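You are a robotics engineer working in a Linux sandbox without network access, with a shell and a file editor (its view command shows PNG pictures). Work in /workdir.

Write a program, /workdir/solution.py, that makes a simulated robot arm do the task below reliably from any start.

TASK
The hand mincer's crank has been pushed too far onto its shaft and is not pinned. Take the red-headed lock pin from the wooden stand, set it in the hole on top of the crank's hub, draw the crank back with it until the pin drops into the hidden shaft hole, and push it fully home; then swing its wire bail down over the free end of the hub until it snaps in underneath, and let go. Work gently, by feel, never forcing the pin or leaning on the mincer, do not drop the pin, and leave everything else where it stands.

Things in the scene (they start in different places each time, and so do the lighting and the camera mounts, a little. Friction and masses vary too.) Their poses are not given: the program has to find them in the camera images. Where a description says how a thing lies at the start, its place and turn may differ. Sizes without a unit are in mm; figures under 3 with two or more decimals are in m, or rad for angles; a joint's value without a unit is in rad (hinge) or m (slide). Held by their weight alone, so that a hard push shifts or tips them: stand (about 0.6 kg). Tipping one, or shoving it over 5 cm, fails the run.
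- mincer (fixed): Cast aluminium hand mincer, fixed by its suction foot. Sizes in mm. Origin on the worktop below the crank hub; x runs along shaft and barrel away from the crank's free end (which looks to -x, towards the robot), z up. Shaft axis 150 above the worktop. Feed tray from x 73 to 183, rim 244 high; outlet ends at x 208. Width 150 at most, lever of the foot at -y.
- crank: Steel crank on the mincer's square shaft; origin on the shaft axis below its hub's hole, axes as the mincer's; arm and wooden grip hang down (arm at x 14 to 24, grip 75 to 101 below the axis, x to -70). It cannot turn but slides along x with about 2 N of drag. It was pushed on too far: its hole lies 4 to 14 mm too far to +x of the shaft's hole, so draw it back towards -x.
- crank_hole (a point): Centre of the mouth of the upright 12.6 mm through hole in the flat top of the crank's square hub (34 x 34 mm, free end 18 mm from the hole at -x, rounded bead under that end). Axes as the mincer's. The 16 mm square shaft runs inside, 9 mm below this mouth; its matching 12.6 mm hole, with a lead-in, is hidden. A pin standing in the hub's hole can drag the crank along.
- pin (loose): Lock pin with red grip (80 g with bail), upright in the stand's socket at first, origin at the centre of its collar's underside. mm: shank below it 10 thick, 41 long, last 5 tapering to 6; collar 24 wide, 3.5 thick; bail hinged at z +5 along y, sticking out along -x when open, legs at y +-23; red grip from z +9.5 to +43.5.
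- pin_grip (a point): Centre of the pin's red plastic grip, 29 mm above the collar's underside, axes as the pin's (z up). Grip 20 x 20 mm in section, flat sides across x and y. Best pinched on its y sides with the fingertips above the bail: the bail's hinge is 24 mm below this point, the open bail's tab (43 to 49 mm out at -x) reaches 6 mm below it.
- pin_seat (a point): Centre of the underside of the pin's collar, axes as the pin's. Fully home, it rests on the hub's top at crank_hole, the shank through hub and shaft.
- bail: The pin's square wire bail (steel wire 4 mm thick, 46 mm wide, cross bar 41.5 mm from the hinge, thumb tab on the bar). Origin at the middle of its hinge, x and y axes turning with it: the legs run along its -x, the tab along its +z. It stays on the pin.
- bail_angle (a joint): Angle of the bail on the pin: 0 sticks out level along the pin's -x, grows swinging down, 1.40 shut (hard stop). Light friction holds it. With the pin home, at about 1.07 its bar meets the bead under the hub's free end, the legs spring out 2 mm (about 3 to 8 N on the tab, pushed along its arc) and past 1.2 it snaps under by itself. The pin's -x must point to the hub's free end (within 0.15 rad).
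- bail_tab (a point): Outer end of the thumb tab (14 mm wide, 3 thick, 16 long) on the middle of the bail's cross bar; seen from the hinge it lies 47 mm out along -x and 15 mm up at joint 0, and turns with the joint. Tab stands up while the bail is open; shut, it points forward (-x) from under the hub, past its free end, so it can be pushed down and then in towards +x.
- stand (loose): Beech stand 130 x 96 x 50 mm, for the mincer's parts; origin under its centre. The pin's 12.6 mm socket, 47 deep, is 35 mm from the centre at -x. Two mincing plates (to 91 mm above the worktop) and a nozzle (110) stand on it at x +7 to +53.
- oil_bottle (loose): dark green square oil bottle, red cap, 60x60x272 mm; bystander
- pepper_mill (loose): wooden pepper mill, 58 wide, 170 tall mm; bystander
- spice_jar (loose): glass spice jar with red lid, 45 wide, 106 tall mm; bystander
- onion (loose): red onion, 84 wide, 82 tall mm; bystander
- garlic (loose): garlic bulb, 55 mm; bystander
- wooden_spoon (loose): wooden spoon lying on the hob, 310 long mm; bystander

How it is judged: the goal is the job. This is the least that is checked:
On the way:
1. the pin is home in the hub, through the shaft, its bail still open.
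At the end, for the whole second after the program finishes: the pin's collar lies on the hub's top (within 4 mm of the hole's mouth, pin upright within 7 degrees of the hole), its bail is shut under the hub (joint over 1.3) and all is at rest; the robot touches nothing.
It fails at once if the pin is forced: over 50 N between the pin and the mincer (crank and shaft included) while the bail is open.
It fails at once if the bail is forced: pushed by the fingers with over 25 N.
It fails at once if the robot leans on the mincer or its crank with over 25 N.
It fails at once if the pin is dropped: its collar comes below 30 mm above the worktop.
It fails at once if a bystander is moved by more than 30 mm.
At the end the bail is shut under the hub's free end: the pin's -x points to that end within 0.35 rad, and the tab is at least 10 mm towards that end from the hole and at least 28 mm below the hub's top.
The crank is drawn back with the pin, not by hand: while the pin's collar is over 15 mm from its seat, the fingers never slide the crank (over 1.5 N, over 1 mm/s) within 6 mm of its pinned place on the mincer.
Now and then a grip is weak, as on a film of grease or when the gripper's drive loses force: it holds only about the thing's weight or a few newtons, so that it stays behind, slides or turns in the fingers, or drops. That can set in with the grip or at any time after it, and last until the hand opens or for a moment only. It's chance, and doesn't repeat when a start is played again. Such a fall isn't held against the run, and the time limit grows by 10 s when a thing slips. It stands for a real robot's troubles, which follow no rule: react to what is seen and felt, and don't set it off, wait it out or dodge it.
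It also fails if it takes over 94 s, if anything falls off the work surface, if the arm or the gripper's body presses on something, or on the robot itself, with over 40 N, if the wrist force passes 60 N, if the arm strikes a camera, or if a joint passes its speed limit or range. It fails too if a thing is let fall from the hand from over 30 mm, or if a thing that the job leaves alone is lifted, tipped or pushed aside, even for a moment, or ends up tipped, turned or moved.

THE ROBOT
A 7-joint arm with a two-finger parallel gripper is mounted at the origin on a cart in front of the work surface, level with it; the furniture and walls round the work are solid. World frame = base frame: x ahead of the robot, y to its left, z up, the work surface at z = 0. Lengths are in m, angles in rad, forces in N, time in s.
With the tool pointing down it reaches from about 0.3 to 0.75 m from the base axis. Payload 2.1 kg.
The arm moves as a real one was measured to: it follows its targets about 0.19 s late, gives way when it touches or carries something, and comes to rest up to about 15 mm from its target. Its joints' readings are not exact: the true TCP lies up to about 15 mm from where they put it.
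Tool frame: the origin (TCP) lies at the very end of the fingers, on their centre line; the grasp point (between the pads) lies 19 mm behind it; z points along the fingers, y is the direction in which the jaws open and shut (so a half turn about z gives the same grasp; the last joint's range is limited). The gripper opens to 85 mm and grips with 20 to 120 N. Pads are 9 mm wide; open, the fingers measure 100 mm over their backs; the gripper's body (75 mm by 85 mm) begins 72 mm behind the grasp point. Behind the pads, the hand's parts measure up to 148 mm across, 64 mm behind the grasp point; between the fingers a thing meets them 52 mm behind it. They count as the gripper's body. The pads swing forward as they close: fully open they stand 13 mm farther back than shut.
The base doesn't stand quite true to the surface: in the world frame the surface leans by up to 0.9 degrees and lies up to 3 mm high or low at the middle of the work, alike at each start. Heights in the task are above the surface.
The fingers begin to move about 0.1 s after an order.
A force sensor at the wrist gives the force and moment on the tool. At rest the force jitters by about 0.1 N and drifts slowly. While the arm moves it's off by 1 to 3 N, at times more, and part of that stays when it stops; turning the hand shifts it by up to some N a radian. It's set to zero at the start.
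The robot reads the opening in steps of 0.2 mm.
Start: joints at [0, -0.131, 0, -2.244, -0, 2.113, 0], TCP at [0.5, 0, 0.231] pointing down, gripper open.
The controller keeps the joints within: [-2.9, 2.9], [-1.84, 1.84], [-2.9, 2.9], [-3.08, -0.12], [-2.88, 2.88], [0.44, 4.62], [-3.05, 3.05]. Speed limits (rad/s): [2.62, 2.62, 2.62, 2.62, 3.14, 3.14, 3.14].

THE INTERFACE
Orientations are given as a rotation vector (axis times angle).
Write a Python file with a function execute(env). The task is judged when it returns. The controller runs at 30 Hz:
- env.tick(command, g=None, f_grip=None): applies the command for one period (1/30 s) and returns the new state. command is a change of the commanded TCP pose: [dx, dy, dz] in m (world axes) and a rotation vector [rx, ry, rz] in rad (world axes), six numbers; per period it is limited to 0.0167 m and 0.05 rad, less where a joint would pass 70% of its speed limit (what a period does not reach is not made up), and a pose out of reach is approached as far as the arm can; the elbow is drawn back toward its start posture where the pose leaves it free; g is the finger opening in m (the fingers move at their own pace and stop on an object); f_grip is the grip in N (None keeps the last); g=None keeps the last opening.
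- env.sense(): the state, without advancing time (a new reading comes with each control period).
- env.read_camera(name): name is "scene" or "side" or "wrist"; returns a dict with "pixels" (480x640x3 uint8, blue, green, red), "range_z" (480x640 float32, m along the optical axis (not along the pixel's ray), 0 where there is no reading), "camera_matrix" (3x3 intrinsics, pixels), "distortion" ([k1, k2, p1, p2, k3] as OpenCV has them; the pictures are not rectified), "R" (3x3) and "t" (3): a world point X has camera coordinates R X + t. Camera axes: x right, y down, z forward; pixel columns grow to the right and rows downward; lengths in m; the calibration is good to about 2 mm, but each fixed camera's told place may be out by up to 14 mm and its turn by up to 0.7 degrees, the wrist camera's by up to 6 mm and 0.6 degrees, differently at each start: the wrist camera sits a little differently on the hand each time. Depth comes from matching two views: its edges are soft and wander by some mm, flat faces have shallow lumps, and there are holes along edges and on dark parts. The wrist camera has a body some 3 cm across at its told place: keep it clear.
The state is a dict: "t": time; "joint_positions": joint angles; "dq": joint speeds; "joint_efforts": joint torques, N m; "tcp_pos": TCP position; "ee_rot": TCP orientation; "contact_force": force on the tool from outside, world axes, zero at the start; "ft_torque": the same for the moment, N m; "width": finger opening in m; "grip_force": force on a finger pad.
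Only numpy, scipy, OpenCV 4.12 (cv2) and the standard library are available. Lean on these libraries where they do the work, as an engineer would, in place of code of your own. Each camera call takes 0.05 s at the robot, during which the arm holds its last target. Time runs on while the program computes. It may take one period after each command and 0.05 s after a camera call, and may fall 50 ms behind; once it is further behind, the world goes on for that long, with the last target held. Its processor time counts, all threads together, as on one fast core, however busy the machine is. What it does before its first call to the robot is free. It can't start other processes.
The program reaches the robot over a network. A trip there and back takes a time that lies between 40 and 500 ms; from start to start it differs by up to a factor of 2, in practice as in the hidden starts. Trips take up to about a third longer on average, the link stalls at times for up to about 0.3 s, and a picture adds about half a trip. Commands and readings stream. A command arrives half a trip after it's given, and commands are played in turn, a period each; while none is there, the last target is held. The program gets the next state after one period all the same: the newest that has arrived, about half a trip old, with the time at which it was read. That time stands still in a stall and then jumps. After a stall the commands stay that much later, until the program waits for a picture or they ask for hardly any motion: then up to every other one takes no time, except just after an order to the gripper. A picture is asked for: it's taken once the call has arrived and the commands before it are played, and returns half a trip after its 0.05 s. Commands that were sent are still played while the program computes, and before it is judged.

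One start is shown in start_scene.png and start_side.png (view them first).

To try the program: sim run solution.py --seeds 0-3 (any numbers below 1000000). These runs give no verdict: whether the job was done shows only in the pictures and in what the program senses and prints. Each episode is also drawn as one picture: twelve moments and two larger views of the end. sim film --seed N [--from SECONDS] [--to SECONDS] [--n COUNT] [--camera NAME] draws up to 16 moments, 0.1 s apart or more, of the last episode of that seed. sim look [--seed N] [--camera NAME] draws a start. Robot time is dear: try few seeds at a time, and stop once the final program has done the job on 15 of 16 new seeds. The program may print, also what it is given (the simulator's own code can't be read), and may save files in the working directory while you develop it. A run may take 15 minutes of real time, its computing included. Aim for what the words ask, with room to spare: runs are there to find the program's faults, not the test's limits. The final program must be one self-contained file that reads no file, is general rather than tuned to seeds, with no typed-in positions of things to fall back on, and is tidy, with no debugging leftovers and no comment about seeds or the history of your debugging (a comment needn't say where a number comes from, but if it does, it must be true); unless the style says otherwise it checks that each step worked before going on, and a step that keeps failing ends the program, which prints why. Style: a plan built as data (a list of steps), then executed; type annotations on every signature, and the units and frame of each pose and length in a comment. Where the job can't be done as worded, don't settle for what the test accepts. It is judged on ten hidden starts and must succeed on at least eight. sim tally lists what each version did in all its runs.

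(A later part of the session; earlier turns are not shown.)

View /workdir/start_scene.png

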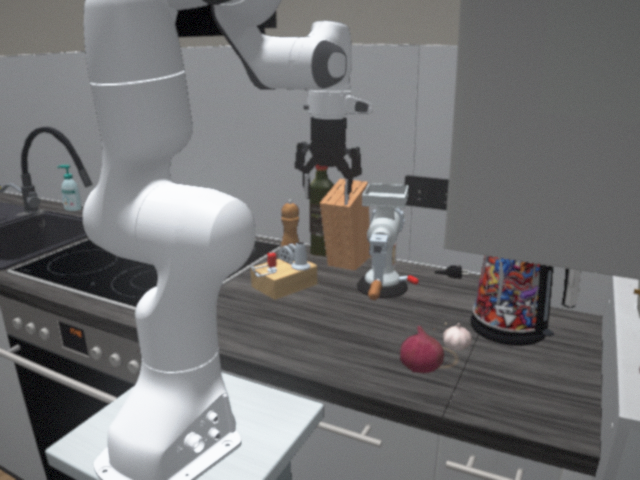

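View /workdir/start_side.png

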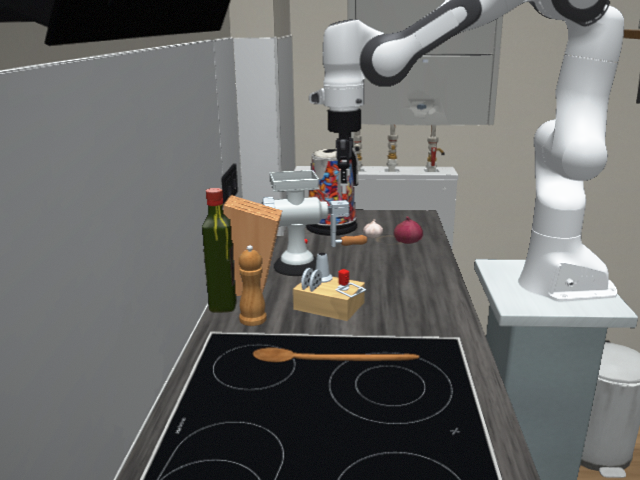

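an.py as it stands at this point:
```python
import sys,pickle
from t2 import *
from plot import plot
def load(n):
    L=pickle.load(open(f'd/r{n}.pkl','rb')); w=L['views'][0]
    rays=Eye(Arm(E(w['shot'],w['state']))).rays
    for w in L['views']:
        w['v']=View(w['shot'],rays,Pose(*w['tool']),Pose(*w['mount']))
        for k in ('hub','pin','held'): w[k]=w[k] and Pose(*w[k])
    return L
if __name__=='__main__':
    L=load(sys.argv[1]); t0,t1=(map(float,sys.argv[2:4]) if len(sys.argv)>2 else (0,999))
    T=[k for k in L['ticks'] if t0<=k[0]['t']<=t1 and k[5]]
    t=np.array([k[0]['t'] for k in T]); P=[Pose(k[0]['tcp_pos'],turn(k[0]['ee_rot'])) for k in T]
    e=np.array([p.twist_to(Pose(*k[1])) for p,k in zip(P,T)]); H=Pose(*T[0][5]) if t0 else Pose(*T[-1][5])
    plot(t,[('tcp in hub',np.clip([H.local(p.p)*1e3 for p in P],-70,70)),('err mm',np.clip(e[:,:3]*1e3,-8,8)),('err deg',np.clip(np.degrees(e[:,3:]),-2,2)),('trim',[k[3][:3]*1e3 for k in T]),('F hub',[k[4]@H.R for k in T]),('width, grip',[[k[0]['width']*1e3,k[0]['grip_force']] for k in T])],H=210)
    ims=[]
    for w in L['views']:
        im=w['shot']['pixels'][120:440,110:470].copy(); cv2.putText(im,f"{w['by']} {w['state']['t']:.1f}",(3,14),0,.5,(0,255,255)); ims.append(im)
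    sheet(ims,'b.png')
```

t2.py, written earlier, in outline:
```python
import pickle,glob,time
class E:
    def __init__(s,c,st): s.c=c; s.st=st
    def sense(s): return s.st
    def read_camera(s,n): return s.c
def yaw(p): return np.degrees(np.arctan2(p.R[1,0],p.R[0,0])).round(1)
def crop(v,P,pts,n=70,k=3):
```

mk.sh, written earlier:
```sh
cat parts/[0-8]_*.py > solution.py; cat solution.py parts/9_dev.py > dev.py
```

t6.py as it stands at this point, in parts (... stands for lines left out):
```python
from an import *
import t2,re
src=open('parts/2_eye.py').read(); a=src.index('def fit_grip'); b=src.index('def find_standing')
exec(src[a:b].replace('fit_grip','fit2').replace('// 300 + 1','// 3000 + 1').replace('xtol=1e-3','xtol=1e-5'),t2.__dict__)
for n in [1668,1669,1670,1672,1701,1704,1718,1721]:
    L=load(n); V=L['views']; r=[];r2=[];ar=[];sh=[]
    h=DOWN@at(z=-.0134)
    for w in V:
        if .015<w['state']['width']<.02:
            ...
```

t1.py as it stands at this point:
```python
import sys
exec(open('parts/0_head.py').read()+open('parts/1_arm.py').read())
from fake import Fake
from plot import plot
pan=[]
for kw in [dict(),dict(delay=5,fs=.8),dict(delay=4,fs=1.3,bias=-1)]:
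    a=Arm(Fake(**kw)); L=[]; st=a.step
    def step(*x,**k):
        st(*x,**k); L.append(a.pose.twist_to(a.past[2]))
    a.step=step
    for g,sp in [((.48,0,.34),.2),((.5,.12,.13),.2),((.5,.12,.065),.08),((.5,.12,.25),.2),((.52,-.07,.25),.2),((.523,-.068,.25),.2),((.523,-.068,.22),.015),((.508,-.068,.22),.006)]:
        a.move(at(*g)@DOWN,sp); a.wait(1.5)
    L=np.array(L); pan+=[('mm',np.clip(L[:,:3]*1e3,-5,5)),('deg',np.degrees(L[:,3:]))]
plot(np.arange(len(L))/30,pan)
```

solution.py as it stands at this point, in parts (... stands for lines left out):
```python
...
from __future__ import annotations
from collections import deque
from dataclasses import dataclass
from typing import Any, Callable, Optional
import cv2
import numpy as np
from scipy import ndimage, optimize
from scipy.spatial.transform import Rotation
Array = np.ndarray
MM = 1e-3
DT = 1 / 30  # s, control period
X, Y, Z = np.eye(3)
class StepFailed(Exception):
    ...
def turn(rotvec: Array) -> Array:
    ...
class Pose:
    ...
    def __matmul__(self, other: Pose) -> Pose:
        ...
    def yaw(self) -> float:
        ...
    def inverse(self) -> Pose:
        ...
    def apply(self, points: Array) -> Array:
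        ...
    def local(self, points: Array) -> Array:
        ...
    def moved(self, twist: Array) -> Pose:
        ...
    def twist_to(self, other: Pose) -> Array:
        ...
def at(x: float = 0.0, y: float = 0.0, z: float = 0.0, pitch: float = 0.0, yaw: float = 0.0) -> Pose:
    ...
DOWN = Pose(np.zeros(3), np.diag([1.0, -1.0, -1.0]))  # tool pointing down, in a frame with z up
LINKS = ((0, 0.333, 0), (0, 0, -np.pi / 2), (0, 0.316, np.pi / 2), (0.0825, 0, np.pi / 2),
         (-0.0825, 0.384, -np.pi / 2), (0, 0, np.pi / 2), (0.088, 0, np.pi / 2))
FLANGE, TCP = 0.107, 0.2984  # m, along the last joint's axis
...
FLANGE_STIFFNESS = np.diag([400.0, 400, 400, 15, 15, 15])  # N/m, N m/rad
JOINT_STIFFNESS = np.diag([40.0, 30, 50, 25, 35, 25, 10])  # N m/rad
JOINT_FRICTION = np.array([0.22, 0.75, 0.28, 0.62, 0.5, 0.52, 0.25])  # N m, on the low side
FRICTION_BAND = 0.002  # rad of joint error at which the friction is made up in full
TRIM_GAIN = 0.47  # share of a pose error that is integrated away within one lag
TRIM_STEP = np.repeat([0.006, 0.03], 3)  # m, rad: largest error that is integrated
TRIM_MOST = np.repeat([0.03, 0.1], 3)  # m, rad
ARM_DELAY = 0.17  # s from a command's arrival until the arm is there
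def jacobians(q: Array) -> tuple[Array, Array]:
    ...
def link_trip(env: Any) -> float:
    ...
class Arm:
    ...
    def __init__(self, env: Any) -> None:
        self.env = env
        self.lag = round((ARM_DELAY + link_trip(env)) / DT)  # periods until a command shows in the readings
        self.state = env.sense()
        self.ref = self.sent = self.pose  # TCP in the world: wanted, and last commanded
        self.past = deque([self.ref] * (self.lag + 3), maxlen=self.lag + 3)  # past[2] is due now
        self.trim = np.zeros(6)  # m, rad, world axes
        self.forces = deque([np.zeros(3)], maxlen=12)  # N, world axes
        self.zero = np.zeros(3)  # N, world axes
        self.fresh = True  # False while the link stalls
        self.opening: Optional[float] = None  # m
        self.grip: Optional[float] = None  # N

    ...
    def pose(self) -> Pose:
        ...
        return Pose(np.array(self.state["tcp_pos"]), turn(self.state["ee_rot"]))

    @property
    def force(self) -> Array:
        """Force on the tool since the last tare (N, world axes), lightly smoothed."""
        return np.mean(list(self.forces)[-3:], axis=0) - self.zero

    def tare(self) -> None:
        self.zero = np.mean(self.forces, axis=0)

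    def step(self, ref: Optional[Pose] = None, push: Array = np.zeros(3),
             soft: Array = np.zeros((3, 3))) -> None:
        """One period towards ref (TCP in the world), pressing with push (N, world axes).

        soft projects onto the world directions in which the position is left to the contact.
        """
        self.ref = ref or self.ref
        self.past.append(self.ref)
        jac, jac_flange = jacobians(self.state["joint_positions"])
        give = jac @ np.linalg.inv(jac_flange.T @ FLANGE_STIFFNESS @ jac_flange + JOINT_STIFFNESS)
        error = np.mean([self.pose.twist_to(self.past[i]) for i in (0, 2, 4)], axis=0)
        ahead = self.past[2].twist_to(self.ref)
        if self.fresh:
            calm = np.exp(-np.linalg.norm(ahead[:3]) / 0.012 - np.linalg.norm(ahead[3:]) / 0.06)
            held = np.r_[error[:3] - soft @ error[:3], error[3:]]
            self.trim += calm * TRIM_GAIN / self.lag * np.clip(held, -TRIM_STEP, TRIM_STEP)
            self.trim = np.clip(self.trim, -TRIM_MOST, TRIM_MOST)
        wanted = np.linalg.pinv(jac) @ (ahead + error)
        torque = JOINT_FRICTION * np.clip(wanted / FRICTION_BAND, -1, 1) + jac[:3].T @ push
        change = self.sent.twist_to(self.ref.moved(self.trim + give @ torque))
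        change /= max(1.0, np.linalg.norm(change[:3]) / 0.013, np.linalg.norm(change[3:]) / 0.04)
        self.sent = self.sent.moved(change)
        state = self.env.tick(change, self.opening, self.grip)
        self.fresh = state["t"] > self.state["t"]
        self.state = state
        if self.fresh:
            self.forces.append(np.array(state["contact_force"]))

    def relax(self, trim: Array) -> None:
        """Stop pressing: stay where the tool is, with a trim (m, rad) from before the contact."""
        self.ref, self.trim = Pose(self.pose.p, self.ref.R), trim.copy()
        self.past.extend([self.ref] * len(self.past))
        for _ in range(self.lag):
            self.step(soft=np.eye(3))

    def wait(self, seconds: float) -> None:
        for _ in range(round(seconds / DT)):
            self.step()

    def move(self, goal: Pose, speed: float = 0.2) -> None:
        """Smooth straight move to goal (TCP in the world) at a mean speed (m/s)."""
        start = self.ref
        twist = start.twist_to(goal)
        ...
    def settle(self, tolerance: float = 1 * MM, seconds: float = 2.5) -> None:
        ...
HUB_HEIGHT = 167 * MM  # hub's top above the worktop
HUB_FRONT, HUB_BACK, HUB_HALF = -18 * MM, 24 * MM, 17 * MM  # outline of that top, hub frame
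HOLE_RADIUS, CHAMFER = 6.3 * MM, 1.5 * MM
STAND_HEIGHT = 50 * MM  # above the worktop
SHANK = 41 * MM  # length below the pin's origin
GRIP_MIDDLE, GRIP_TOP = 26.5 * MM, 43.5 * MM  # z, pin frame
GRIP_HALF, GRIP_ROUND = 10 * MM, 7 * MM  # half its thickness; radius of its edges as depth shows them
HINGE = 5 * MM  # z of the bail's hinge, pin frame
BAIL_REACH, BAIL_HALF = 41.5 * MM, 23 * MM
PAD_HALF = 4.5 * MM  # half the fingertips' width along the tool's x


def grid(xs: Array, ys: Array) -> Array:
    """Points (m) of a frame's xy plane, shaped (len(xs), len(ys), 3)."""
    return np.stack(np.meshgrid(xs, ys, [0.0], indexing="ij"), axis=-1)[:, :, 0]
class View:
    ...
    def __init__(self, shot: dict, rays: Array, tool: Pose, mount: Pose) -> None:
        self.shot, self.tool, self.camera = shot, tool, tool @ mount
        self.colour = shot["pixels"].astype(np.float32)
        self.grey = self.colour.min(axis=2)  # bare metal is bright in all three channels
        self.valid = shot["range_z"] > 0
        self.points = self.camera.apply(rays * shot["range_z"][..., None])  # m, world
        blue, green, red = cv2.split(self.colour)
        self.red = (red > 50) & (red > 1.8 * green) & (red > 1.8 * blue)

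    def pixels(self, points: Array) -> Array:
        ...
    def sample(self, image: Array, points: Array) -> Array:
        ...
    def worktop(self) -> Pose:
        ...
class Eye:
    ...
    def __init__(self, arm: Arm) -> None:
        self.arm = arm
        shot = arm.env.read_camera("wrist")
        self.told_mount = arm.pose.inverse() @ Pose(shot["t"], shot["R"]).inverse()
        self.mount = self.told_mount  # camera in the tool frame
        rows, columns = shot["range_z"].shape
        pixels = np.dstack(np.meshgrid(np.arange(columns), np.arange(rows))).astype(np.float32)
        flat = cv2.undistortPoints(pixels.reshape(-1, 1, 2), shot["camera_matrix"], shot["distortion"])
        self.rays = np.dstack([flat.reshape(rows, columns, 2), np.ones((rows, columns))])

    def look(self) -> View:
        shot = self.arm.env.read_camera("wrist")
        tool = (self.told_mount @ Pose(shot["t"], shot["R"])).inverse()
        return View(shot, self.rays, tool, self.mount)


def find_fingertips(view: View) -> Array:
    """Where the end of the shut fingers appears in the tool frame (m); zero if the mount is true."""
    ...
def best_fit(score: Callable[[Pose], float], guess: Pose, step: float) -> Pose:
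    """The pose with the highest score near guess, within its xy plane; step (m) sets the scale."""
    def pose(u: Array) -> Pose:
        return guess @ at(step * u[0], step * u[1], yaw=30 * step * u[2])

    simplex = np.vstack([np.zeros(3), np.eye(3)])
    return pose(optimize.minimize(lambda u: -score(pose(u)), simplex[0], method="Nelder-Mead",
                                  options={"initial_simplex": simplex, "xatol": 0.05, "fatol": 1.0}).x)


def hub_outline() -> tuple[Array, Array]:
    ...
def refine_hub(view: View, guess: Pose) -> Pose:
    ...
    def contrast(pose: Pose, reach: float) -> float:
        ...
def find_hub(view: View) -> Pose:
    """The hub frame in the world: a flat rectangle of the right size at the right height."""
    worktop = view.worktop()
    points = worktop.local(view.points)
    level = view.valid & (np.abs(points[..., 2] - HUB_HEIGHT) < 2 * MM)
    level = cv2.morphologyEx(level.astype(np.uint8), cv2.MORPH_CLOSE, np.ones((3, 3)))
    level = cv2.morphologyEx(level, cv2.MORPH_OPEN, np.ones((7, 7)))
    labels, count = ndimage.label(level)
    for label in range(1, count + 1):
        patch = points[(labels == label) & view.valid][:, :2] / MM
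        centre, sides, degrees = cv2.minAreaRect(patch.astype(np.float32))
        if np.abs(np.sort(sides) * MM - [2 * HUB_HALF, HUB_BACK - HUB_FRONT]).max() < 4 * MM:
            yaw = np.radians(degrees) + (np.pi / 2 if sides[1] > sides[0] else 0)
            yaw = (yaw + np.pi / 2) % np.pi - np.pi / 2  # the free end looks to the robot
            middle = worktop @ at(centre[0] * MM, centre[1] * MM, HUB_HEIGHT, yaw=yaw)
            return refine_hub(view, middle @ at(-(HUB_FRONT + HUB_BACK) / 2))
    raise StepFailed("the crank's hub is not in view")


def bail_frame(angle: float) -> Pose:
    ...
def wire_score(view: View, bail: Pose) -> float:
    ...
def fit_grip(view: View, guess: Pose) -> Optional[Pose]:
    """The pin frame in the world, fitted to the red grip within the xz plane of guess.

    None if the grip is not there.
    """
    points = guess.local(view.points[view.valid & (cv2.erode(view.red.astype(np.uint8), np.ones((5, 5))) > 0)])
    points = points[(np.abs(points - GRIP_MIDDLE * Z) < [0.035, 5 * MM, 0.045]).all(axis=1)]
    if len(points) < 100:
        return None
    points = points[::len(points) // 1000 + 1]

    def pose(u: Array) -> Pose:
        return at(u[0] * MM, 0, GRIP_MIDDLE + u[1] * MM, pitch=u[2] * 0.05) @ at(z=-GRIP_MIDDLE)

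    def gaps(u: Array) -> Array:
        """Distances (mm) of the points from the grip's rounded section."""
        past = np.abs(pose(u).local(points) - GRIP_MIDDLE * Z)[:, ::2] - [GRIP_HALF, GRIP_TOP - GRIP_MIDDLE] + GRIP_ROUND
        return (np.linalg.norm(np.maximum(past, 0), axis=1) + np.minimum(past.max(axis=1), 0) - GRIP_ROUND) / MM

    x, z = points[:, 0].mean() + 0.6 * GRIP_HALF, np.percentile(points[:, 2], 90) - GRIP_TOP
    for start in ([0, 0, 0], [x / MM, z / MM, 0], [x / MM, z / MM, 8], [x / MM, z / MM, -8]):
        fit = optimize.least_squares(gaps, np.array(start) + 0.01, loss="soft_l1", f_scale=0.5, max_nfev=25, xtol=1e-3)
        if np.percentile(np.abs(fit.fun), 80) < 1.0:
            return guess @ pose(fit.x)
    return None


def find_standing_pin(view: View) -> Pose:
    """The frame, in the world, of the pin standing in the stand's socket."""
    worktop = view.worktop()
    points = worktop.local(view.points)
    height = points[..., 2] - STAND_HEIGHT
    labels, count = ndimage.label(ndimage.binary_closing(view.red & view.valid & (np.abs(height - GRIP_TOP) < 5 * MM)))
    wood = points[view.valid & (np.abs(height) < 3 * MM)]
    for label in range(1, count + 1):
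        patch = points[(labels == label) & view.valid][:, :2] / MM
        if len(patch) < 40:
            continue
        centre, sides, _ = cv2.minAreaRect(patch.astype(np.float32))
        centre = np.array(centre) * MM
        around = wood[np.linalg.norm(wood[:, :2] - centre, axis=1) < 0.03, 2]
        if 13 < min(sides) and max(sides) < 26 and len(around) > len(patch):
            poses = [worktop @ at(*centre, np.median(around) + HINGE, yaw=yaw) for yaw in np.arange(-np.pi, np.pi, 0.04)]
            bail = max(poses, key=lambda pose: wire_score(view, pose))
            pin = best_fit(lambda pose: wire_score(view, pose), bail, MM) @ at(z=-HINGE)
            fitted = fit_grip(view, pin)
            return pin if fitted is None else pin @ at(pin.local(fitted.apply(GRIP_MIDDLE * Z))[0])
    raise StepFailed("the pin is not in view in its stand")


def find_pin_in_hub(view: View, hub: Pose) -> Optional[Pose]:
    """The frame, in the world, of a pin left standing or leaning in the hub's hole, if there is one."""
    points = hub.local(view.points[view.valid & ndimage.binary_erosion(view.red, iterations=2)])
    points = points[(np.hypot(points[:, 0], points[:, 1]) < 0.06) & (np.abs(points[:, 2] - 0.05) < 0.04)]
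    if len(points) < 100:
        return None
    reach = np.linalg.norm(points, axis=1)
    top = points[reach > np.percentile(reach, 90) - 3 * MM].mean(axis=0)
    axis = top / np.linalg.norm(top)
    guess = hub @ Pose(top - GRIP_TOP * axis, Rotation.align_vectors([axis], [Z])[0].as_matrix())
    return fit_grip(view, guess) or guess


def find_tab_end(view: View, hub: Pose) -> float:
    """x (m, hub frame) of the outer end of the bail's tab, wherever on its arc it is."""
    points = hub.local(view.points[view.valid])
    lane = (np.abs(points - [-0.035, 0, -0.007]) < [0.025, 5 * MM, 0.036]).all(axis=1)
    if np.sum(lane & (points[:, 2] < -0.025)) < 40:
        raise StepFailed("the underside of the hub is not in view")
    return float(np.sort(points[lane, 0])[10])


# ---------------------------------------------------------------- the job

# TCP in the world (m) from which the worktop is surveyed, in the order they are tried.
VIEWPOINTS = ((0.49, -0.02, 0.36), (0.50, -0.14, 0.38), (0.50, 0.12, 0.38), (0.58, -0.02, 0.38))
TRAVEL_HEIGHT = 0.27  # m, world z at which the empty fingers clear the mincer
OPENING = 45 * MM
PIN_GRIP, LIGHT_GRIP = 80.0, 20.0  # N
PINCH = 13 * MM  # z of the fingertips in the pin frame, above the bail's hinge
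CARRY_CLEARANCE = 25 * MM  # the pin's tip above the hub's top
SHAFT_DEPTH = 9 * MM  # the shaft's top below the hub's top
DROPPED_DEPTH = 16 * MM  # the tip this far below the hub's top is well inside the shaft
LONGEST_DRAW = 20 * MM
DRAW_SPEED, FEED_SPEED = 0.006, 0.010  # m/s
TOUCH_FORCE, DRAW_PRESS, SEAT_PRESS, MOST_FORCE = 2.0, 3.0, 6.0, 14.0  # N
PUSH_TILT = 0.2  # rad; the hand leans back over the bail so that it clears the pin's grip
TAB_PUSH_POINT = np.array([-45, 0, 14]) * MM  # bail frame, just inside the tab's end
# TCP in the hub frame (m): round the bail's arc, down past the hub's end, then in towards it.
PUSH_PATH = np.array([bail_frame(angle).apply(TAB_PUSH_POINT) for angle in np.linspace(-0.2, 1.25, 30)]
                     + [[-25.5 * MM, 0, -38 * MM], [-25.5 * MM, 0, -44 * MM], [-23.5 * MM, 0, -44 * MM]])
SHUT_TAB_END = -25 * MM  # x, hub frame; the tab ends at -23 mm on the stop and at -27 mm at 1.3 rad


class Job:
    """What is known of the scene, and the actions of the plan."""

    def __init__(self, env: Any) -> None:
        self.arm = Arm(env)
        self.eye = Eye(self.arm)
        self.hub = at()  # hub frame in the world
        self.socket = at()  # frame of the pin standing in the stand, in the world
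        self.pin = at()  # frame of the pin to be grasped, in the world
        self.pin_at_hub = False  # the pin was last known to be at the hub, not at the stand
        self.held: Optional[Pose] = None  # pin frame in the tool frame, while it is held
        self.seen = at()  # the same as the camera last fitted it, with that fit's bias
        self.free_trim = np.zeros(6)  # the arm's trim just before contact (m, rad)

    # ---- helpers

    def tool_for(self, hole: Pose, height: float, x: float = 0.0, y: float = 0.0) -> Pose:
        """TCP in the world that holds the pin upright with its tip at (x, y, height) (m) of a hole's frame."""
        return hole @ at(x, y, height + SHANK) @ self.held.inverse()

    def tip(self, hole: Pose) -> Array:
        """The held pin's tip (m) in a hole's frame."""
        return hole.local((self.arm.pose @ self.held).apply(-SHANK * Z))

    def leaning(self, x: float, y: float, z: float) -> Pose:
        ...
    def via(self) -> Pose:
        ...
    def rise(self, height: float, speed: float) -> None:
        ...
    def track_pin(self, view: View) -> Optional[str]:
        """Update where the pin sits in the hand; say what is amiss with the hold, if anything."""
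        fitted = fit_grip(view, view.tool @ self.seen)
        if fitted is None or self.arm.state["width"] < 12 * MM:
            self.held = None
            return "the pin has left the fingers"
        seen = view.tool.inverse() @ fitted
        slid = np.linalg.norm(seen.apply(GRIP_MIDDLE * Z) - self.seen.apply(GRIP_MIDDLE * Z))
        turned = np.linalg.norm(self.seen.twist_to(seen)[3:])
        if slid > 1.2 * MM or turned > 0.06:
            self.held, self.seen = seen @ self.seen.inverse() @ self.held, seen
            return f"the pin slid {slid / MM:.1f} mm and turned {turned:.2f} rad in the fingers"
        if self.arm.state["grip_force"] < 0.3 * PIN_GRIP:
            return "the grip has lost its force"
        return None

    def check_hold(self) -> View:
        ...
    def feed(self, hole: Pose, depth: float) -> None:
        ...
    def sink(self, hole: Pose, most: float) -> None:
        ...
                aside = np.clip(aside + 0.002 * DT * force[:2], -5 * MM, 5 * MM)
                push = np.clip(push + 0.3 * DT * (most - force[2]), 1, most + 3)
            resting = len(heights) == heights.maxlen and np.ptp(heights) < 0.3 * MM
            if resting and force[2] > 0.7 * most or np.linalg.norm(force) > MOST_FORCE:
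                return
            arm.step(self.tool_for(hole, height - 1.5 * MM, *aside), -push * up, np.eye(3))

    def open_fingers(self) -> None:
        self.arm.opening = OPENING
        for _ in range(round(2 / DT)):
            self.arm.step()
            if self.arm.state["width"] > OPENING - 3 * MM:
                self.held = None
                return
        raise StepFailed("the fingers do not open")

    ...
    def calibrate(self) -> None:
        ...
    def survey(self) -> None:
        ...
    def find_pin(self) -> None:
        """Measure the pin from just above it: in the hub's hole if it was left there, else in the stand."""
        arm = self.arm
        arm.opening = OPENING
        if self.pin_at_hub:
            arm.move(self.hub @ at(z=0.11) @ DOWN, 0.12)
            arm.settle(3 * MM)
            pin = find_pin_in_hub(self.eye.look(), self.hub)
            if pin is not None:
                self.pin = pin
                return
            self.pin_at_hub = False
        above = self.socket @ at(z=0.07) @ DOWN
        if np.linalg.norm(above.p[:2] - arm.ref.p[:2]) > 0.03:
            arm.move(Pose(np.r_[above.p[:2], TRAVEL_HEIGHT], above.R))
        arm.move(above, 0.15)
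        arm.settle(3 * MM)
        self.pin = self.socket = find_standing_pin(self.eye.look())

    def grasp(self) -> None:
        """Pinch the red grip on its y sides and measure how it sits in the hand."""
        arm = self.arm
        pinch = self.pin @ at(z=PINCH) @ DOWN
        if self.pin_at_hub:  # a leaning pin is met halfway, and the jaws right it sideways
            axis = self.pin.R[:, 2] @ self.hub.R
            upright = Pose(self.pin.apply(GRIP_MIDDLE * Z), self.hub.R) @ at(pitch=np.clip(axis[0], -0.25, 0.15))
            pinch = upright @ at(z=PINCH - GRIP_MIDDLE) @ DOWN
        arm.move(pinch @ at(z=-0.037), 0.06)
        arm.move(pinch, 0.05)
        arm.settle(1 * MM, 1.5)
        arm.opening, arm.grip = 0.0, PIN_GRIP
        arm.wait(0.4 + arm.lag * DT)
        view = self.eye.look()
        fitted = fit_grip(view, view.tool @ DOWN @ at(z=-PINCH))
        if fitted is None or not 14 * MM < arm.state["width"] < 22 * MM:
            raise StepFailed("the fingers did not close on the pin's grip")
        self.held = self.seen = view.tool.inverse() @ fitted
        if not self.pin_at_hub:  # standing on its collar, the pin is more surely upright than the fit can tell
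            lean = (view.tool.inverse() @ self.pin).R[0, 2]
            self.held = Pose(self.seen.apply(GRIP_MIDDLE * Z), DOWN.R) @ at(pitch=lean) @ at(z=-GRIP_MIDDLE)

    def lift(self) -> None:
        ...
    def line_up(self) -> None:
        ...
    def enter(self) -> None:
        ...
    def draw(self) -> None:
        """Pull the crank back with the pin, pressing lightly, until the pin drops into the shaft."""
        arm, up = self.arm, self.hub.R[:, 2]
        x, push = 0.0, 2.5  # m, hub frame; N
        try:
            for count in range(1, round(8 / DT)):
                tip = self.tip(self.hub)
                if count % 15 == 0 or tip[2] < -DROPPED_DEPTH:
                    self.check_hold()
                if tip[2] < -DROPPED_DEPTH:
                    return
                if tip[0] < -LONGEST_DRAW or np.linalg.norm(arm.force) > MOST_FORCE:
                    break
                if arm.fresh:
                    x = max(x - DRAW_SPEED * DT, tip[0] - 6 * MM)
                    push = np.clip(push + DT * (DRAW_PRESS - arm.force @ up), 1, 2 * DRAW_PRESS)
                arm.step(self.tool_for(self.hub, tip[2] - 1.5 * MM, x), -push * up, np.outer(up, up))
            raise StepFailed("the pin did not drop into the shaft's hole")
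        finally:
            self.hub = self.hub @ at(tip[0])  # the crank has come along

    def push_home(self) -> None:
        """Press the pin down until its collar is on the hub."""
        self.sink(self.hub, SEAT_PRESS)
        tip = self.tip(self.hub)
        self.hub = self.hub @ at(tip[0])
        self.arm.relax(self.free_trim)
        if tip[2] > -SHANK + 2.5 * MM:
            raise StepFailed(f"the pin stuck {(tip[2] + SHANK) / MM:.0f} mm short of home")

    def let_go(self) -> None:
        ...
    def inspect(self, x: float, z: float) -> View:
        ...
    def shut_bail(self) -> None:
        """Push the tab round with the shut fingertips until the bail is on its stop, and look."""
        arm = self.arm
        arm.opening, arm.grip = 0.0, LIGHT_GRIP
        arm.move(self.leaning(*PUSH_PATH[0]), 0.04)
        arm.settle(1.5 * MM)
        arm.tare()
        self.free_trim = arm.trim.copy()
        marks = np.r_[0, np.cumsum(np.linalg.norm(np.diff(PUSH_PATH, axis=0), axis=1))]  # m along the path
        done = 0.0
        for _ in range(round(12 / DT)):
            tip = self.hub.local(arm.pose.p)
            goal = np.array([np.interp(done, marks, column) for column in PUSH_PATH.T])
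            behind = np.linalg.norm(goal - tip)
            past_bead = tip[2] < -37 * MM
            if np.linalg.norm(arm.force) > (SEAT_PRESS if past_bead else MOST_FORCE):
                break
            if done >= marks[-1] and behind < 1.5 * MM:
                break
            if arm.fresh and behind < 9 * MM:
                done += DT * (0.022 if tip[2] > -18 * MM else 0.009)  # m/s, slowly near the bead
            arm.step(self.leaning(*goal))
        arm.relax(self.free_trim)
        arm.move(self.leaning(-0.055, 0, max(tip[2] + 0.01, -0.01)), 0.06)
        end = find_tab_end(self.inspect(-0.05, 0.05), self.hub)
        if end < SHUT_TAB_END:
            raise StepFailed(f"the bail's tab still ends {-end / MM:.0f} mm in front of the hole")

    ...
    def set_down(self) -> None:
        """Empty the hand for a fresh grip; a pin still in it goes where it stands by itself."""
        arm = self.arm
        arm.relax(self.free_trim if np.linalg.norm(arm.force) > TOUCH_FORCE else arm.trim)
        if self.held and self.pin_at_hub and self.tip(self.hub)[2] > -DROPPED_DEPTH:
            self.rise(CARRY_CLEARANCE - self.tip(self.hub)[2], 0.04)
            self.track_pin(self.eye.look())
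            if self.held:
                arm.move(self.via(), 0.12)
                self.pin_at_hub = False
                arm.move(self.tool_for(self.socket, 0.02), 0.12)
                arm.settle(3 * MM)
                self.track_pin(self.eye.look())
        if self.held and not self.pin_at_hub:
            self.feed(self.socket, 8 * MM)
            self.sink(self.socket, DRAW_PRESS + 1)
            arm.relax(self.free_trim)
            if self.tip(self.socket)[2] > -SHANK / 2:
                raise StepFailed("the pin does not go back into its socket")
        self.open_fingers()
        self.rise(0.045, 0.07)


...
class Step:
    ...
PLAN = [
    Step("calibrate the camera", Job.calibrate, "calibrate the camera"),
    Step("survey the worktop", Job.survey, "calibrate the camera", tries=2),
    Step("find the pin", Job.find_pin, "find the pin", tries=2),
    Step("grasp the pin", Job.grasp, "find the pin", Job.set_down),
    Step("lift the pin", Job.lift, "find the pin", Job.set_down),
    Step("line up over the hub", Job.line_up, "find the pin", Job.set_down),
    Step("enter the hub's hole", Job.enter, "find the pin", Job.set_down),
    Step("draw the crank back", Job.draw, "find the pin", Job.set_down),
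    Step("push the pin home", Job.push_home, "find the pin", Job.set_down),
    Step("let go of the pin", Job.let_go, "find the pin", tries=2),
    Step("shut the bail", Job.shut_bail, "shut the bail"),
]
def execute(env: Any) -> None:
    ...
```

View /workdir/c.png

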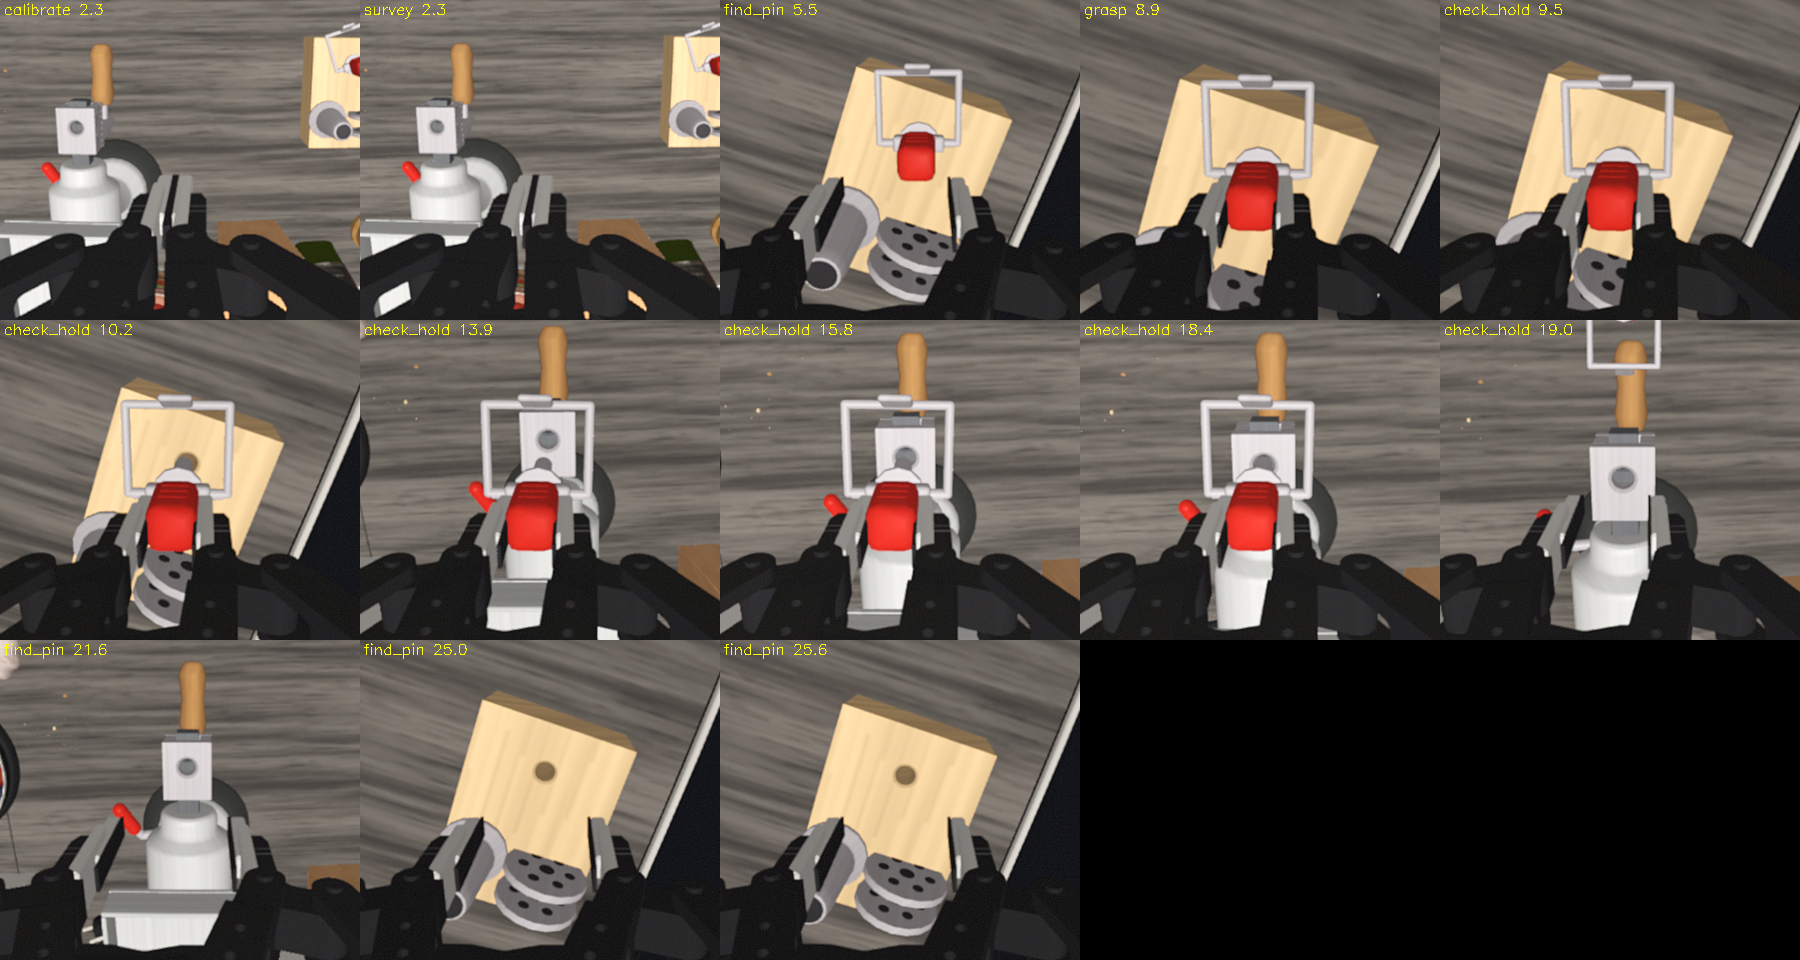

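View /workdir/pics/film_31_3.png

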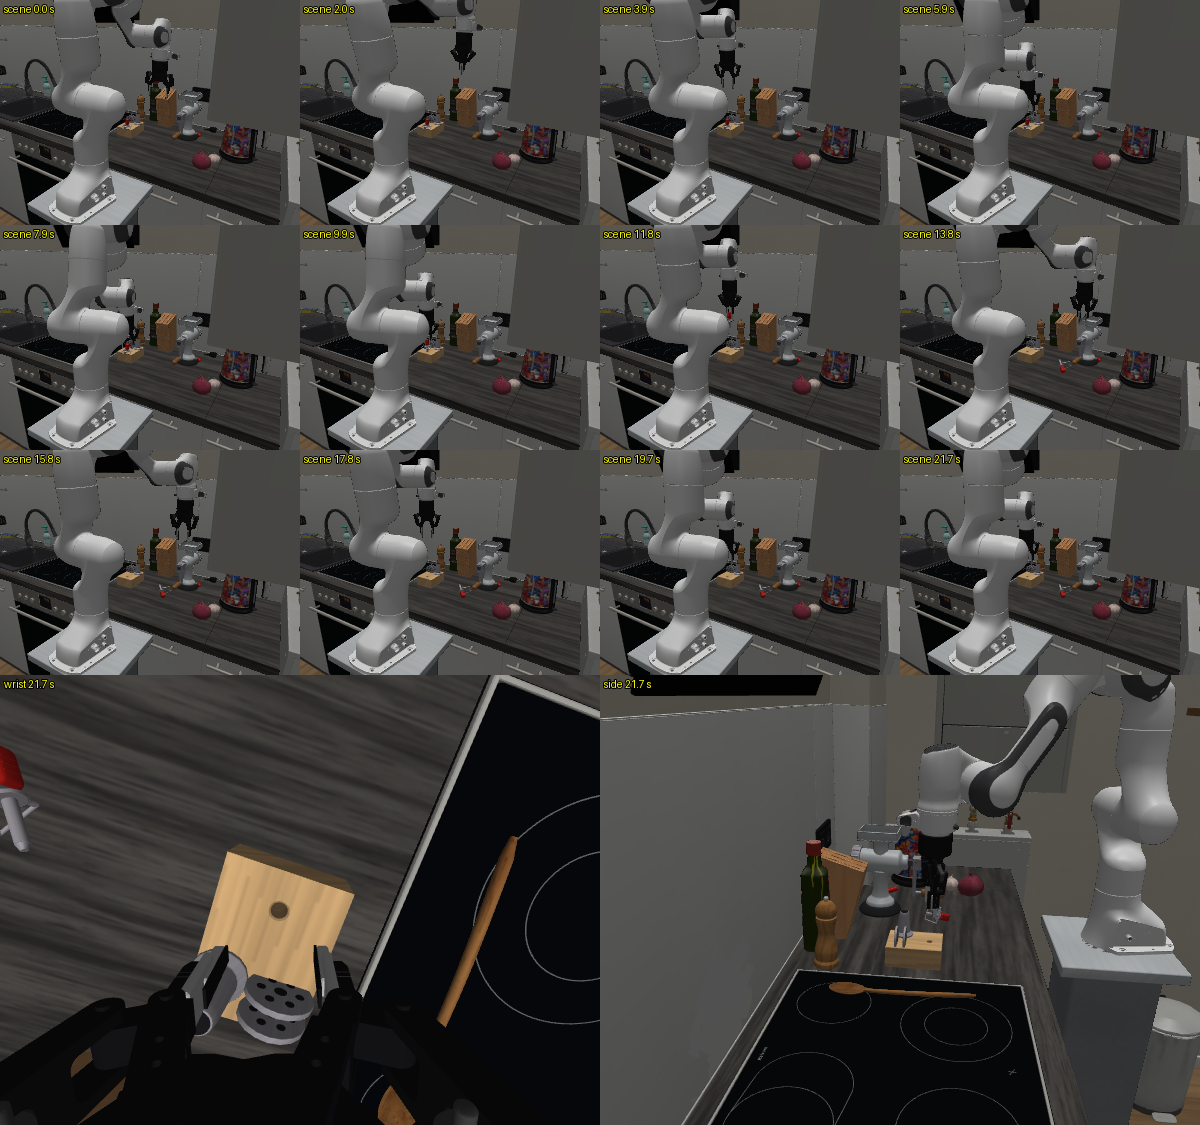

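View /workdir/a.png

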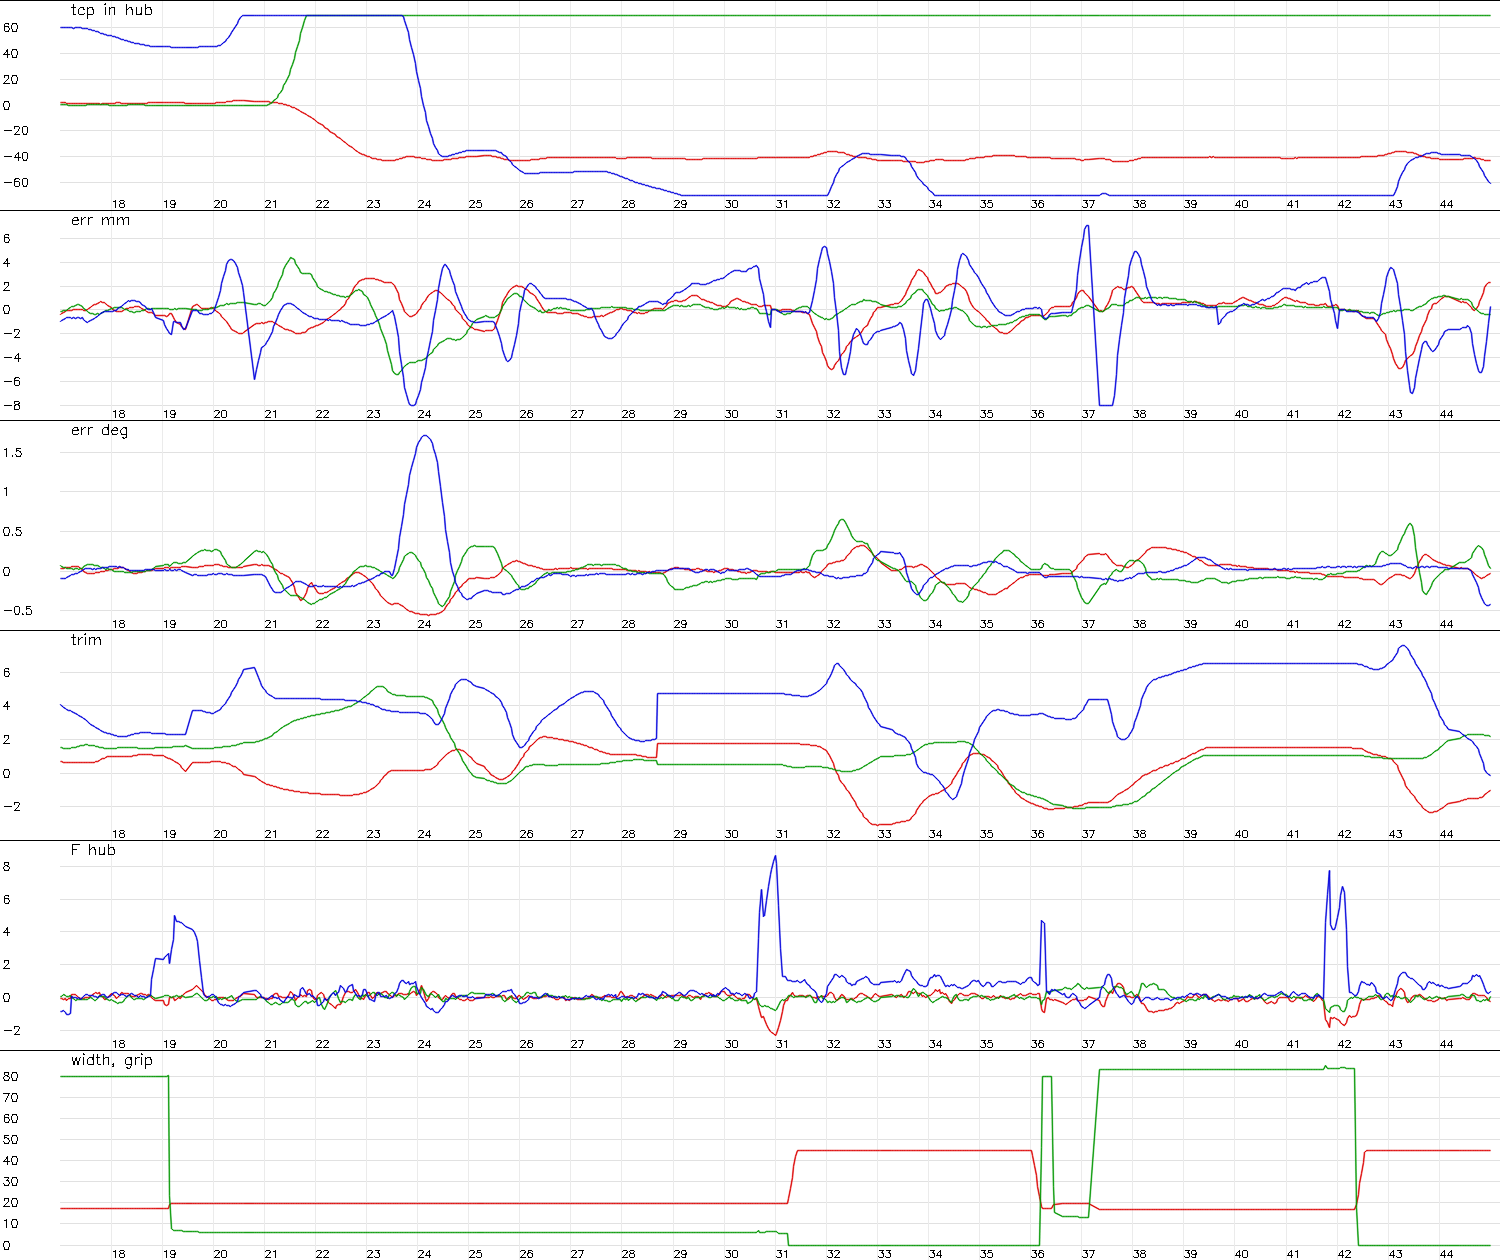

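```bash
cd /workdir; python3 - <<'E'
def rep(s,a,b):
    assert s.count(a)==1,(s.count(a),a); return s.replace(a,b)
p='parts/2_eye.py'; s=open(p).read()
a=s.index('def find_pin_in_hub'); b=s.index('def find_tab_end'); s=s[:a]+s[b:]
s=rep(s,"(red > 50) & (red > 1.8 * green) & (red > 1.8 * blue)","(red > 35) & (red > 1.7 * green) & (red > 1.7 * blue)")
s=rep(s,"""    points = guess.local(view.points[view.valid & (cv2.erode(view.red.astype(np.uint8), np.ones((5, 5))) > 0)])
""","""    core = cv2.erode(view.red.astype(np.uint8), np.ones((5, 5))) > 0
    points = guess.local(view.points[view.valid & core])
""")
s=rep(s,"""    def pose(u: Array) -> Pose:
        return at(u[0] * MM""","""    flats = np.array([GRIP_HALF, GRIP_TOP - GRIP_MIDDLE]) - GRIP_ROUND

    def pose(u: Array) -> Pose:
        \"\"\"The pin in the frame of guess: its grip shifted by u[:2] (mm) and pitched by u[2] / 20 (rad).\"\"\"
        return at(u[0] * MM""")
s=rep(s,"// 1000 + 1]\n\n    flats","// 1000 + 1]\n    flats")
s=rep(s,"[:, ::2] - [GRIP_HALF, GRIP_TOP - GRIP_MIDDLE] + GRIP_ROUND","[:, ::2] - flats")
s=rep(s,"""    for start in ([0, 0, 0], [x / MM, z / MM, 0], [x / MM, z / MM, 8], [x / MM, z / MM, -8]):
        fit = optimize.least_squares(gaps, np.array(start) + 0.01, loss="soft_l1", f_scale=0.5, max_nfev=25, xtol=1e-3)
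""","""    for pitch in (0.0, 8.0, -8.0):
        fit = optimize.least_squares(gaps, [x / MM, z / MM, pitch], loss="soft_l1", f_scale=0.5, max_nfev=30)
""")
s=rep(s,"""    labels, count = ndimage.label(ndimage.binary_closing(view.red & view.valid & (np.abs(height - GRIP_TOP) < 5 * MM)))
""","""    tops = view.red & view.valid & (np.abs(height - GRIP_TOP) < 5 * MM)
    labels, count = ndimage.label(ndimage.binary_closing(tops))
""")
s=rep(s,"""            poses = [worktop @ at(*centre, np.median(around) + HINGE, yaw=yaw) for yaw in np.arange(-np.pi, np.pi, 0.04)]
            bail = max(poses, key""","""            hinge = worktop @ at(*centre, np.median(around) + HINGE)
            bail = max((hinge @ at(yaw=yaw) for yaw in np.arange(-np.pi, np.pi, 0.04)), key""")
s=rep(s,"""key=lambda pose: wire_score(view, pose))
""","""
                       key=lambda pose: wire_score(view, pose))
""").replace("0.04)), \n","0.04)),\n")
s=rep(s,"patch = points[(labels == label) & view.valid][:, :2] / MM\n        centre, sides, degrees","patch = points[(labels == label) & view.valid][:, :2] / MM  # mm, worktop frame\n        if len(patch) < 300:\n            continue\n        centre, sides, degrees")
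s=rep(s,"patch = points[(labels == label) & view.valid][:, :2] / MM\n        if len(patch) < 40","patch = points[(labels == label) & view.valid][:, :2] / MM  # mm, worktop frame\n        if len(patch) < 40")
s=rep(s,"BAIL_REACH, BAIL_HALF = 41.5 * MM, 23 * MM","BAIL_REACH, BAIL_HALF = 41.5 * MM, 23 * MM  # cross bar along -x, legs along y, bail frame")
s=rep(s,"""        self.shot, self.tool, self.camera = shot, tool, tool @ mount
""","""        self.shot = shot
        self.tool, self.camera = tool, tool @ mount  # in the world
""")
s=rep(s,'''    def look(self) -> View:
''','''    def look(self) -> View:
        """Take a picture; the camera's told pose gives the tool's at that instant."""
''')
s=rep(s,"self.told_mount = arm.pose.inverse() @ Pose(shot[\"t\"], shot[\"R\"]).inverse()\n        self.mount = self.told_mount  # camera in the tool frame","# The camera in the tool frame: as told, and as corrected.\n        self.told_mount = self.mount = arm.pose.inverse() @ Pose(shot[\"t\"], shot[\"R\"]).inverse()")
s=rep(s,"""    if np.sum(lane & (points[:, 2] < -0.025)) < 40:
        raise StepFailed("the underside of the hub is not in view")
""","""    if lane.sum() < 100:
        raise StepFailed("the hub's free end is not in view")
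""")
open(p,'w').write(s)

p='parts/3_job.py'; s=open(p).read()
s=rep(s,"pin = find_pin_in_hub(self.eye.look(), self.hub)","pin = fit_grip(self.eye.look(), self.hub)")
s=rep(s,"""                self.pin = pin
                return""","""                self.pin = Pose(pin.apply(GRIP_MIDDLE * Z), self.hub.R) @ at(z=-GRIP_MIDDLE)
                return""")
a=s.index("        if self.pin_at_hub:  # a leaning"); b=s.index("        arm.move(pinch @ at(z=-0.037)"); s=s[:a]+s[b:]
s=rep(s,"""grip")
        self.held = self.seen""","""grip")
        if self.grip_weak:
            raise StepFailed("the grip has no force")
        self.held = self.seen""")
s=rep(s,"""        if self.arm.state["grip_force"] < 0.3 * PIN_GRIP:
            return "the grip has lost its force"
        return None
""","""        return "the grip has lost its force" if self.grip_weak else None
""")
s=rep(s,"""    # ---- helpers
""","""    # ---- helpers

    @property
    def grip_weak(self) -> bool:
        return self.arm.state["grip_force"] < 0.4 * PIN_GRIP
""")
s=rep(s,"""        self.socket = at()""","""        self.hub_before: Optional[Pose] = None  # the same before the crank was first drawn
        self.socket = at()""")
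a=s.index("        x, push = 0.0, 2.5"); b=s.index("    def push_home")
s=s[:a]+'''        self.hub_before = self.hub_before or self.hub
        x, push = 0.0, 2.5  # m, hub frame; N
        for count in range(1, round(8 / DT)):
            trouble = None
            if count % 15 == 0 or self.grip_weak or self.tip(self.hub)[2] < -DROPPED_DEPTH:
                trouble = self.track_pin(self.eye.look())
            if self.held is None:
                raise StepFailed(trouble)
            tip = self.tip(self.hub)
            if tip[2] < -DROPPED_DEPTH:  # from here the holes guide the pin, however it is held
                self.hub = self.hub @ at(tip[0])
                return
            if trouble or self.tip(self.hub_before)[0] < -LONGEST_DRAW or np.linalg.norm(arm.force) > MOST_FORCE:
                break
            if arm.fresh:
                x = max(x - DRAW_SPEED * DT, tip[0] - 6 * MM)
                push = np.clip(push + DT * (DRAW_PRESS - arm.force @ up), 1, 2 * DRAW_PRESS)
            arm.step(self.tool_for(self.hub, tip[2] - 1.5 * MM, x), -push * up, np.outer(up, up))
        self.hub = self.hub @ at(tip[0])  # the crank has come along
        raise StepFailed(trouble or "the pin did not drop into the shaft's hole")

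'''+s[b:]
s=rep(s,"""        if end < SHUT_TAB_END:
            raise StepFailed(f"the bail's tab still ends {-end / MM:.0f} mm in front of the hole")""","""        if abs(end - SHUT_TAB_END) > 2.5 * MM:
            raise StepFailed(f"the tab is not seen on its stop: it ends {-end / MM:.0f} mm from the hole")""")
s=rep(s,"SHUT_TAB_END = -25 * MM  # x, hub frame; the tab ends at -23 mm on the stop and at -27 mm at 1.3 rad","SHUT_TAB_END = -22.8 * MM  # x, hub frame, with the bail on its stop; 4 mm farther out at 1.3 rad")
s=rep(s,'''        """Empty the hand for a fresh grip; a pin still in it goes where it stands by itself."""''','''        """Empty the hand for a fresh grip.

        The pin topples out of the hub unless it is in the shaft, so until then it goes back to its socket.
        """''')
s=rep(s,"OPENING = 45 * MM\n","OPENING = 45 * MM  # between the open fingers\n")
s=rep(s,"LONGEST_DRAW = 20 * MM\n","LONGEST_DRAW = 20 * MM  # travel of the tip along the hub's -x, play included\n")
s=rep(s,"    def open_fingers(self) -> None:\n","    def open_fingers(self) -> None:\n        \"\"\"Open, and wait until the opening is read back.\"\"\"\n")
open(p,'w').write(s)
p='parts/1_arm.py'; s=open(p).read()
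s=rep(s,"    def tare(self) -> None:\n","    def tare(self) -> None:\n        \"\"\"Take the present force for zero; for use at rest, out of contact.\"\"\"\n")
s=rep(s,"    def wait(self, seconds: float) -> None:\n","    def wait(self, seconds: float) -> None:\n        \"\"\"Hold the reference.\"\"\"\n")
s=rep(s,"        give = jac @","        # Shift of the command (m, rad) that adds 1 N m at each joint.\n        give = jac @")
s=rep(s,"        if self.fresh:\n            calm","        if self.fresh:  # integrate the error, but not while moving fast\n            calm")
s=rep(s,"        wanted = np.linalg.pinv(jac) @ (ahead + error)\n","        wanted = np.linalg.pinv(jac) @ (ahead + error)  # rad; each joint is helped over its friction\n")
s=rep(s,"        self.trim = np.zeros(6)  # m, rad, world axes","        self.trim = np.zeros(6)  # integrated pose error: m, rad, world axes")
s=rep(s,"/ 0.04)\n        self.sent","/ 0.04)  # m, rad a period\n        self.sent")
open(p,'w').write(s)
E
sh mk.sh; awk 'length>120' solution.py
cat > t7.py <<'E'
from an import *
import t2
for n in [1668,1669,1672,1701,1834,1836,1870,1878,2035]:
    L=load(n); r=[]
    for w in L['views']:
        if .015<w['state']['width']<.02:
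            v=w['v']; g=v.tool@DOWN@at(z=-.0134); f=fit_grip(v,g); r.append(np.degrees(at().twist_to(g.inverse()@f)[4]) if f else np.nan)
    v=L['views'][1]['v']; print(n,np.array(r),find_hub(v).p,find_standing_pin(v).p)
# displaced guesses
v=[w['v'] for w in load(1668)['views'] if .015<w['state']['width']<.02][2]; g=v.tool@DOWN@at(z=-.0134); f0=fit_grip(v,g)
for d in [(0,0,.02,0),(0,0,-.01,0),(.008,0,0,0),(0,0,0,.3),(0,0,0,-.3),(.005,0,.015,.5),(0,0,.01,-.5)]:
    f=fit_grip(v,g@at(*d)); print(d,f and f0.twist_to(f)*1e3)
E
OMP_NUM_THREADS=1 python3 t7.py
```

```text
1668 [ 0.88 -0.37 -0.4  -0.23  0.59 -0.3  -0.4  -0.08  0.74] [ 0.52 -0.13  0.17] [0.47 0.16 0.05]
1669 [-1.95 -2.5  -2.36 -2.14 -2.1  -1.46 -2.84 -2.79] [ 0.51 -0.19  0.17] [0.52 0.13 0.05]
1672 [ 0.57  0.21  0.59  0.87  0.35  0.29 -0.44  0.71] [ 0.51 -0.18  0.18] [0.46 0.17 0.05]
1701 [ 0.69  0.75  0.48 -0.02 -0.05  0.33  0.15  0.75 -0.17] [ 0.53 -0.15  0.17] [0.49 0.12 0.05]
1834 [ 0.2   0.21 -0.02 -0.45 -0.29  0.35  0.05  0.08  0.16 -0.24 -0.31] [ 0.55 -0.11  0.17] [0.58 0.13 0.06]
1836 [-0.62 -2.19 -0.8  -0.2  -0.82 -1.65 -1.25 -1.24 -1.65 -1.05] [ 0.49 -0.23  0.17] [0.48 0.07 0.05]
1870 [-1.52 -1.21 -1.17 -0.47 -0.58 -1.14 -1.21 -0.34 -0.9  -0.93] [ 0.51 -0.15  0.18] [0.52 0.07 0.06]
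1878 [-1.04 -2.67 -0.73 -0.52 -0.4   0.05 -0.58 -0.54 -0.52 -0.4  -1.05 -0.78 -0.5 ] [ 0.51 -0.22  0.18] [0.51 0.07 0.06]
2035 [-0.09  0.7  -0.22  0.06  0.43  0.21 -0.04  0.16  0.4   0.51 -1.08  0.94 -0.12  0.56  0.03 -0.18  0.77 -0.48 -0.1   0.03 -0.07] [ 0.52 -0.13  0.17] [0.47 0.16 0.05]
(0, 0, 0.02, 0) [-0.  0.  0.  0.  0. -0.]
(0, 0, -0.01, 0) [-0.  0.  0.  0.  0. -0.]
(0.008, 0, 0, 0) [-0.  0.  0.  0.  0. -0.]
(0, 0, 0, 0.3) [-0.  0.  0.  0.  0. -0.]
(0, 0, 0, -0.3) [-0.  0.  0.  0.  0. -0.]
(0.005, 0, 0.015, 0.5) [-0.  0.  0.  0.  0. -0.]
(0, 0, 0.01, -0.5) [-0.  0.  0.  0.  0. -0.]
```

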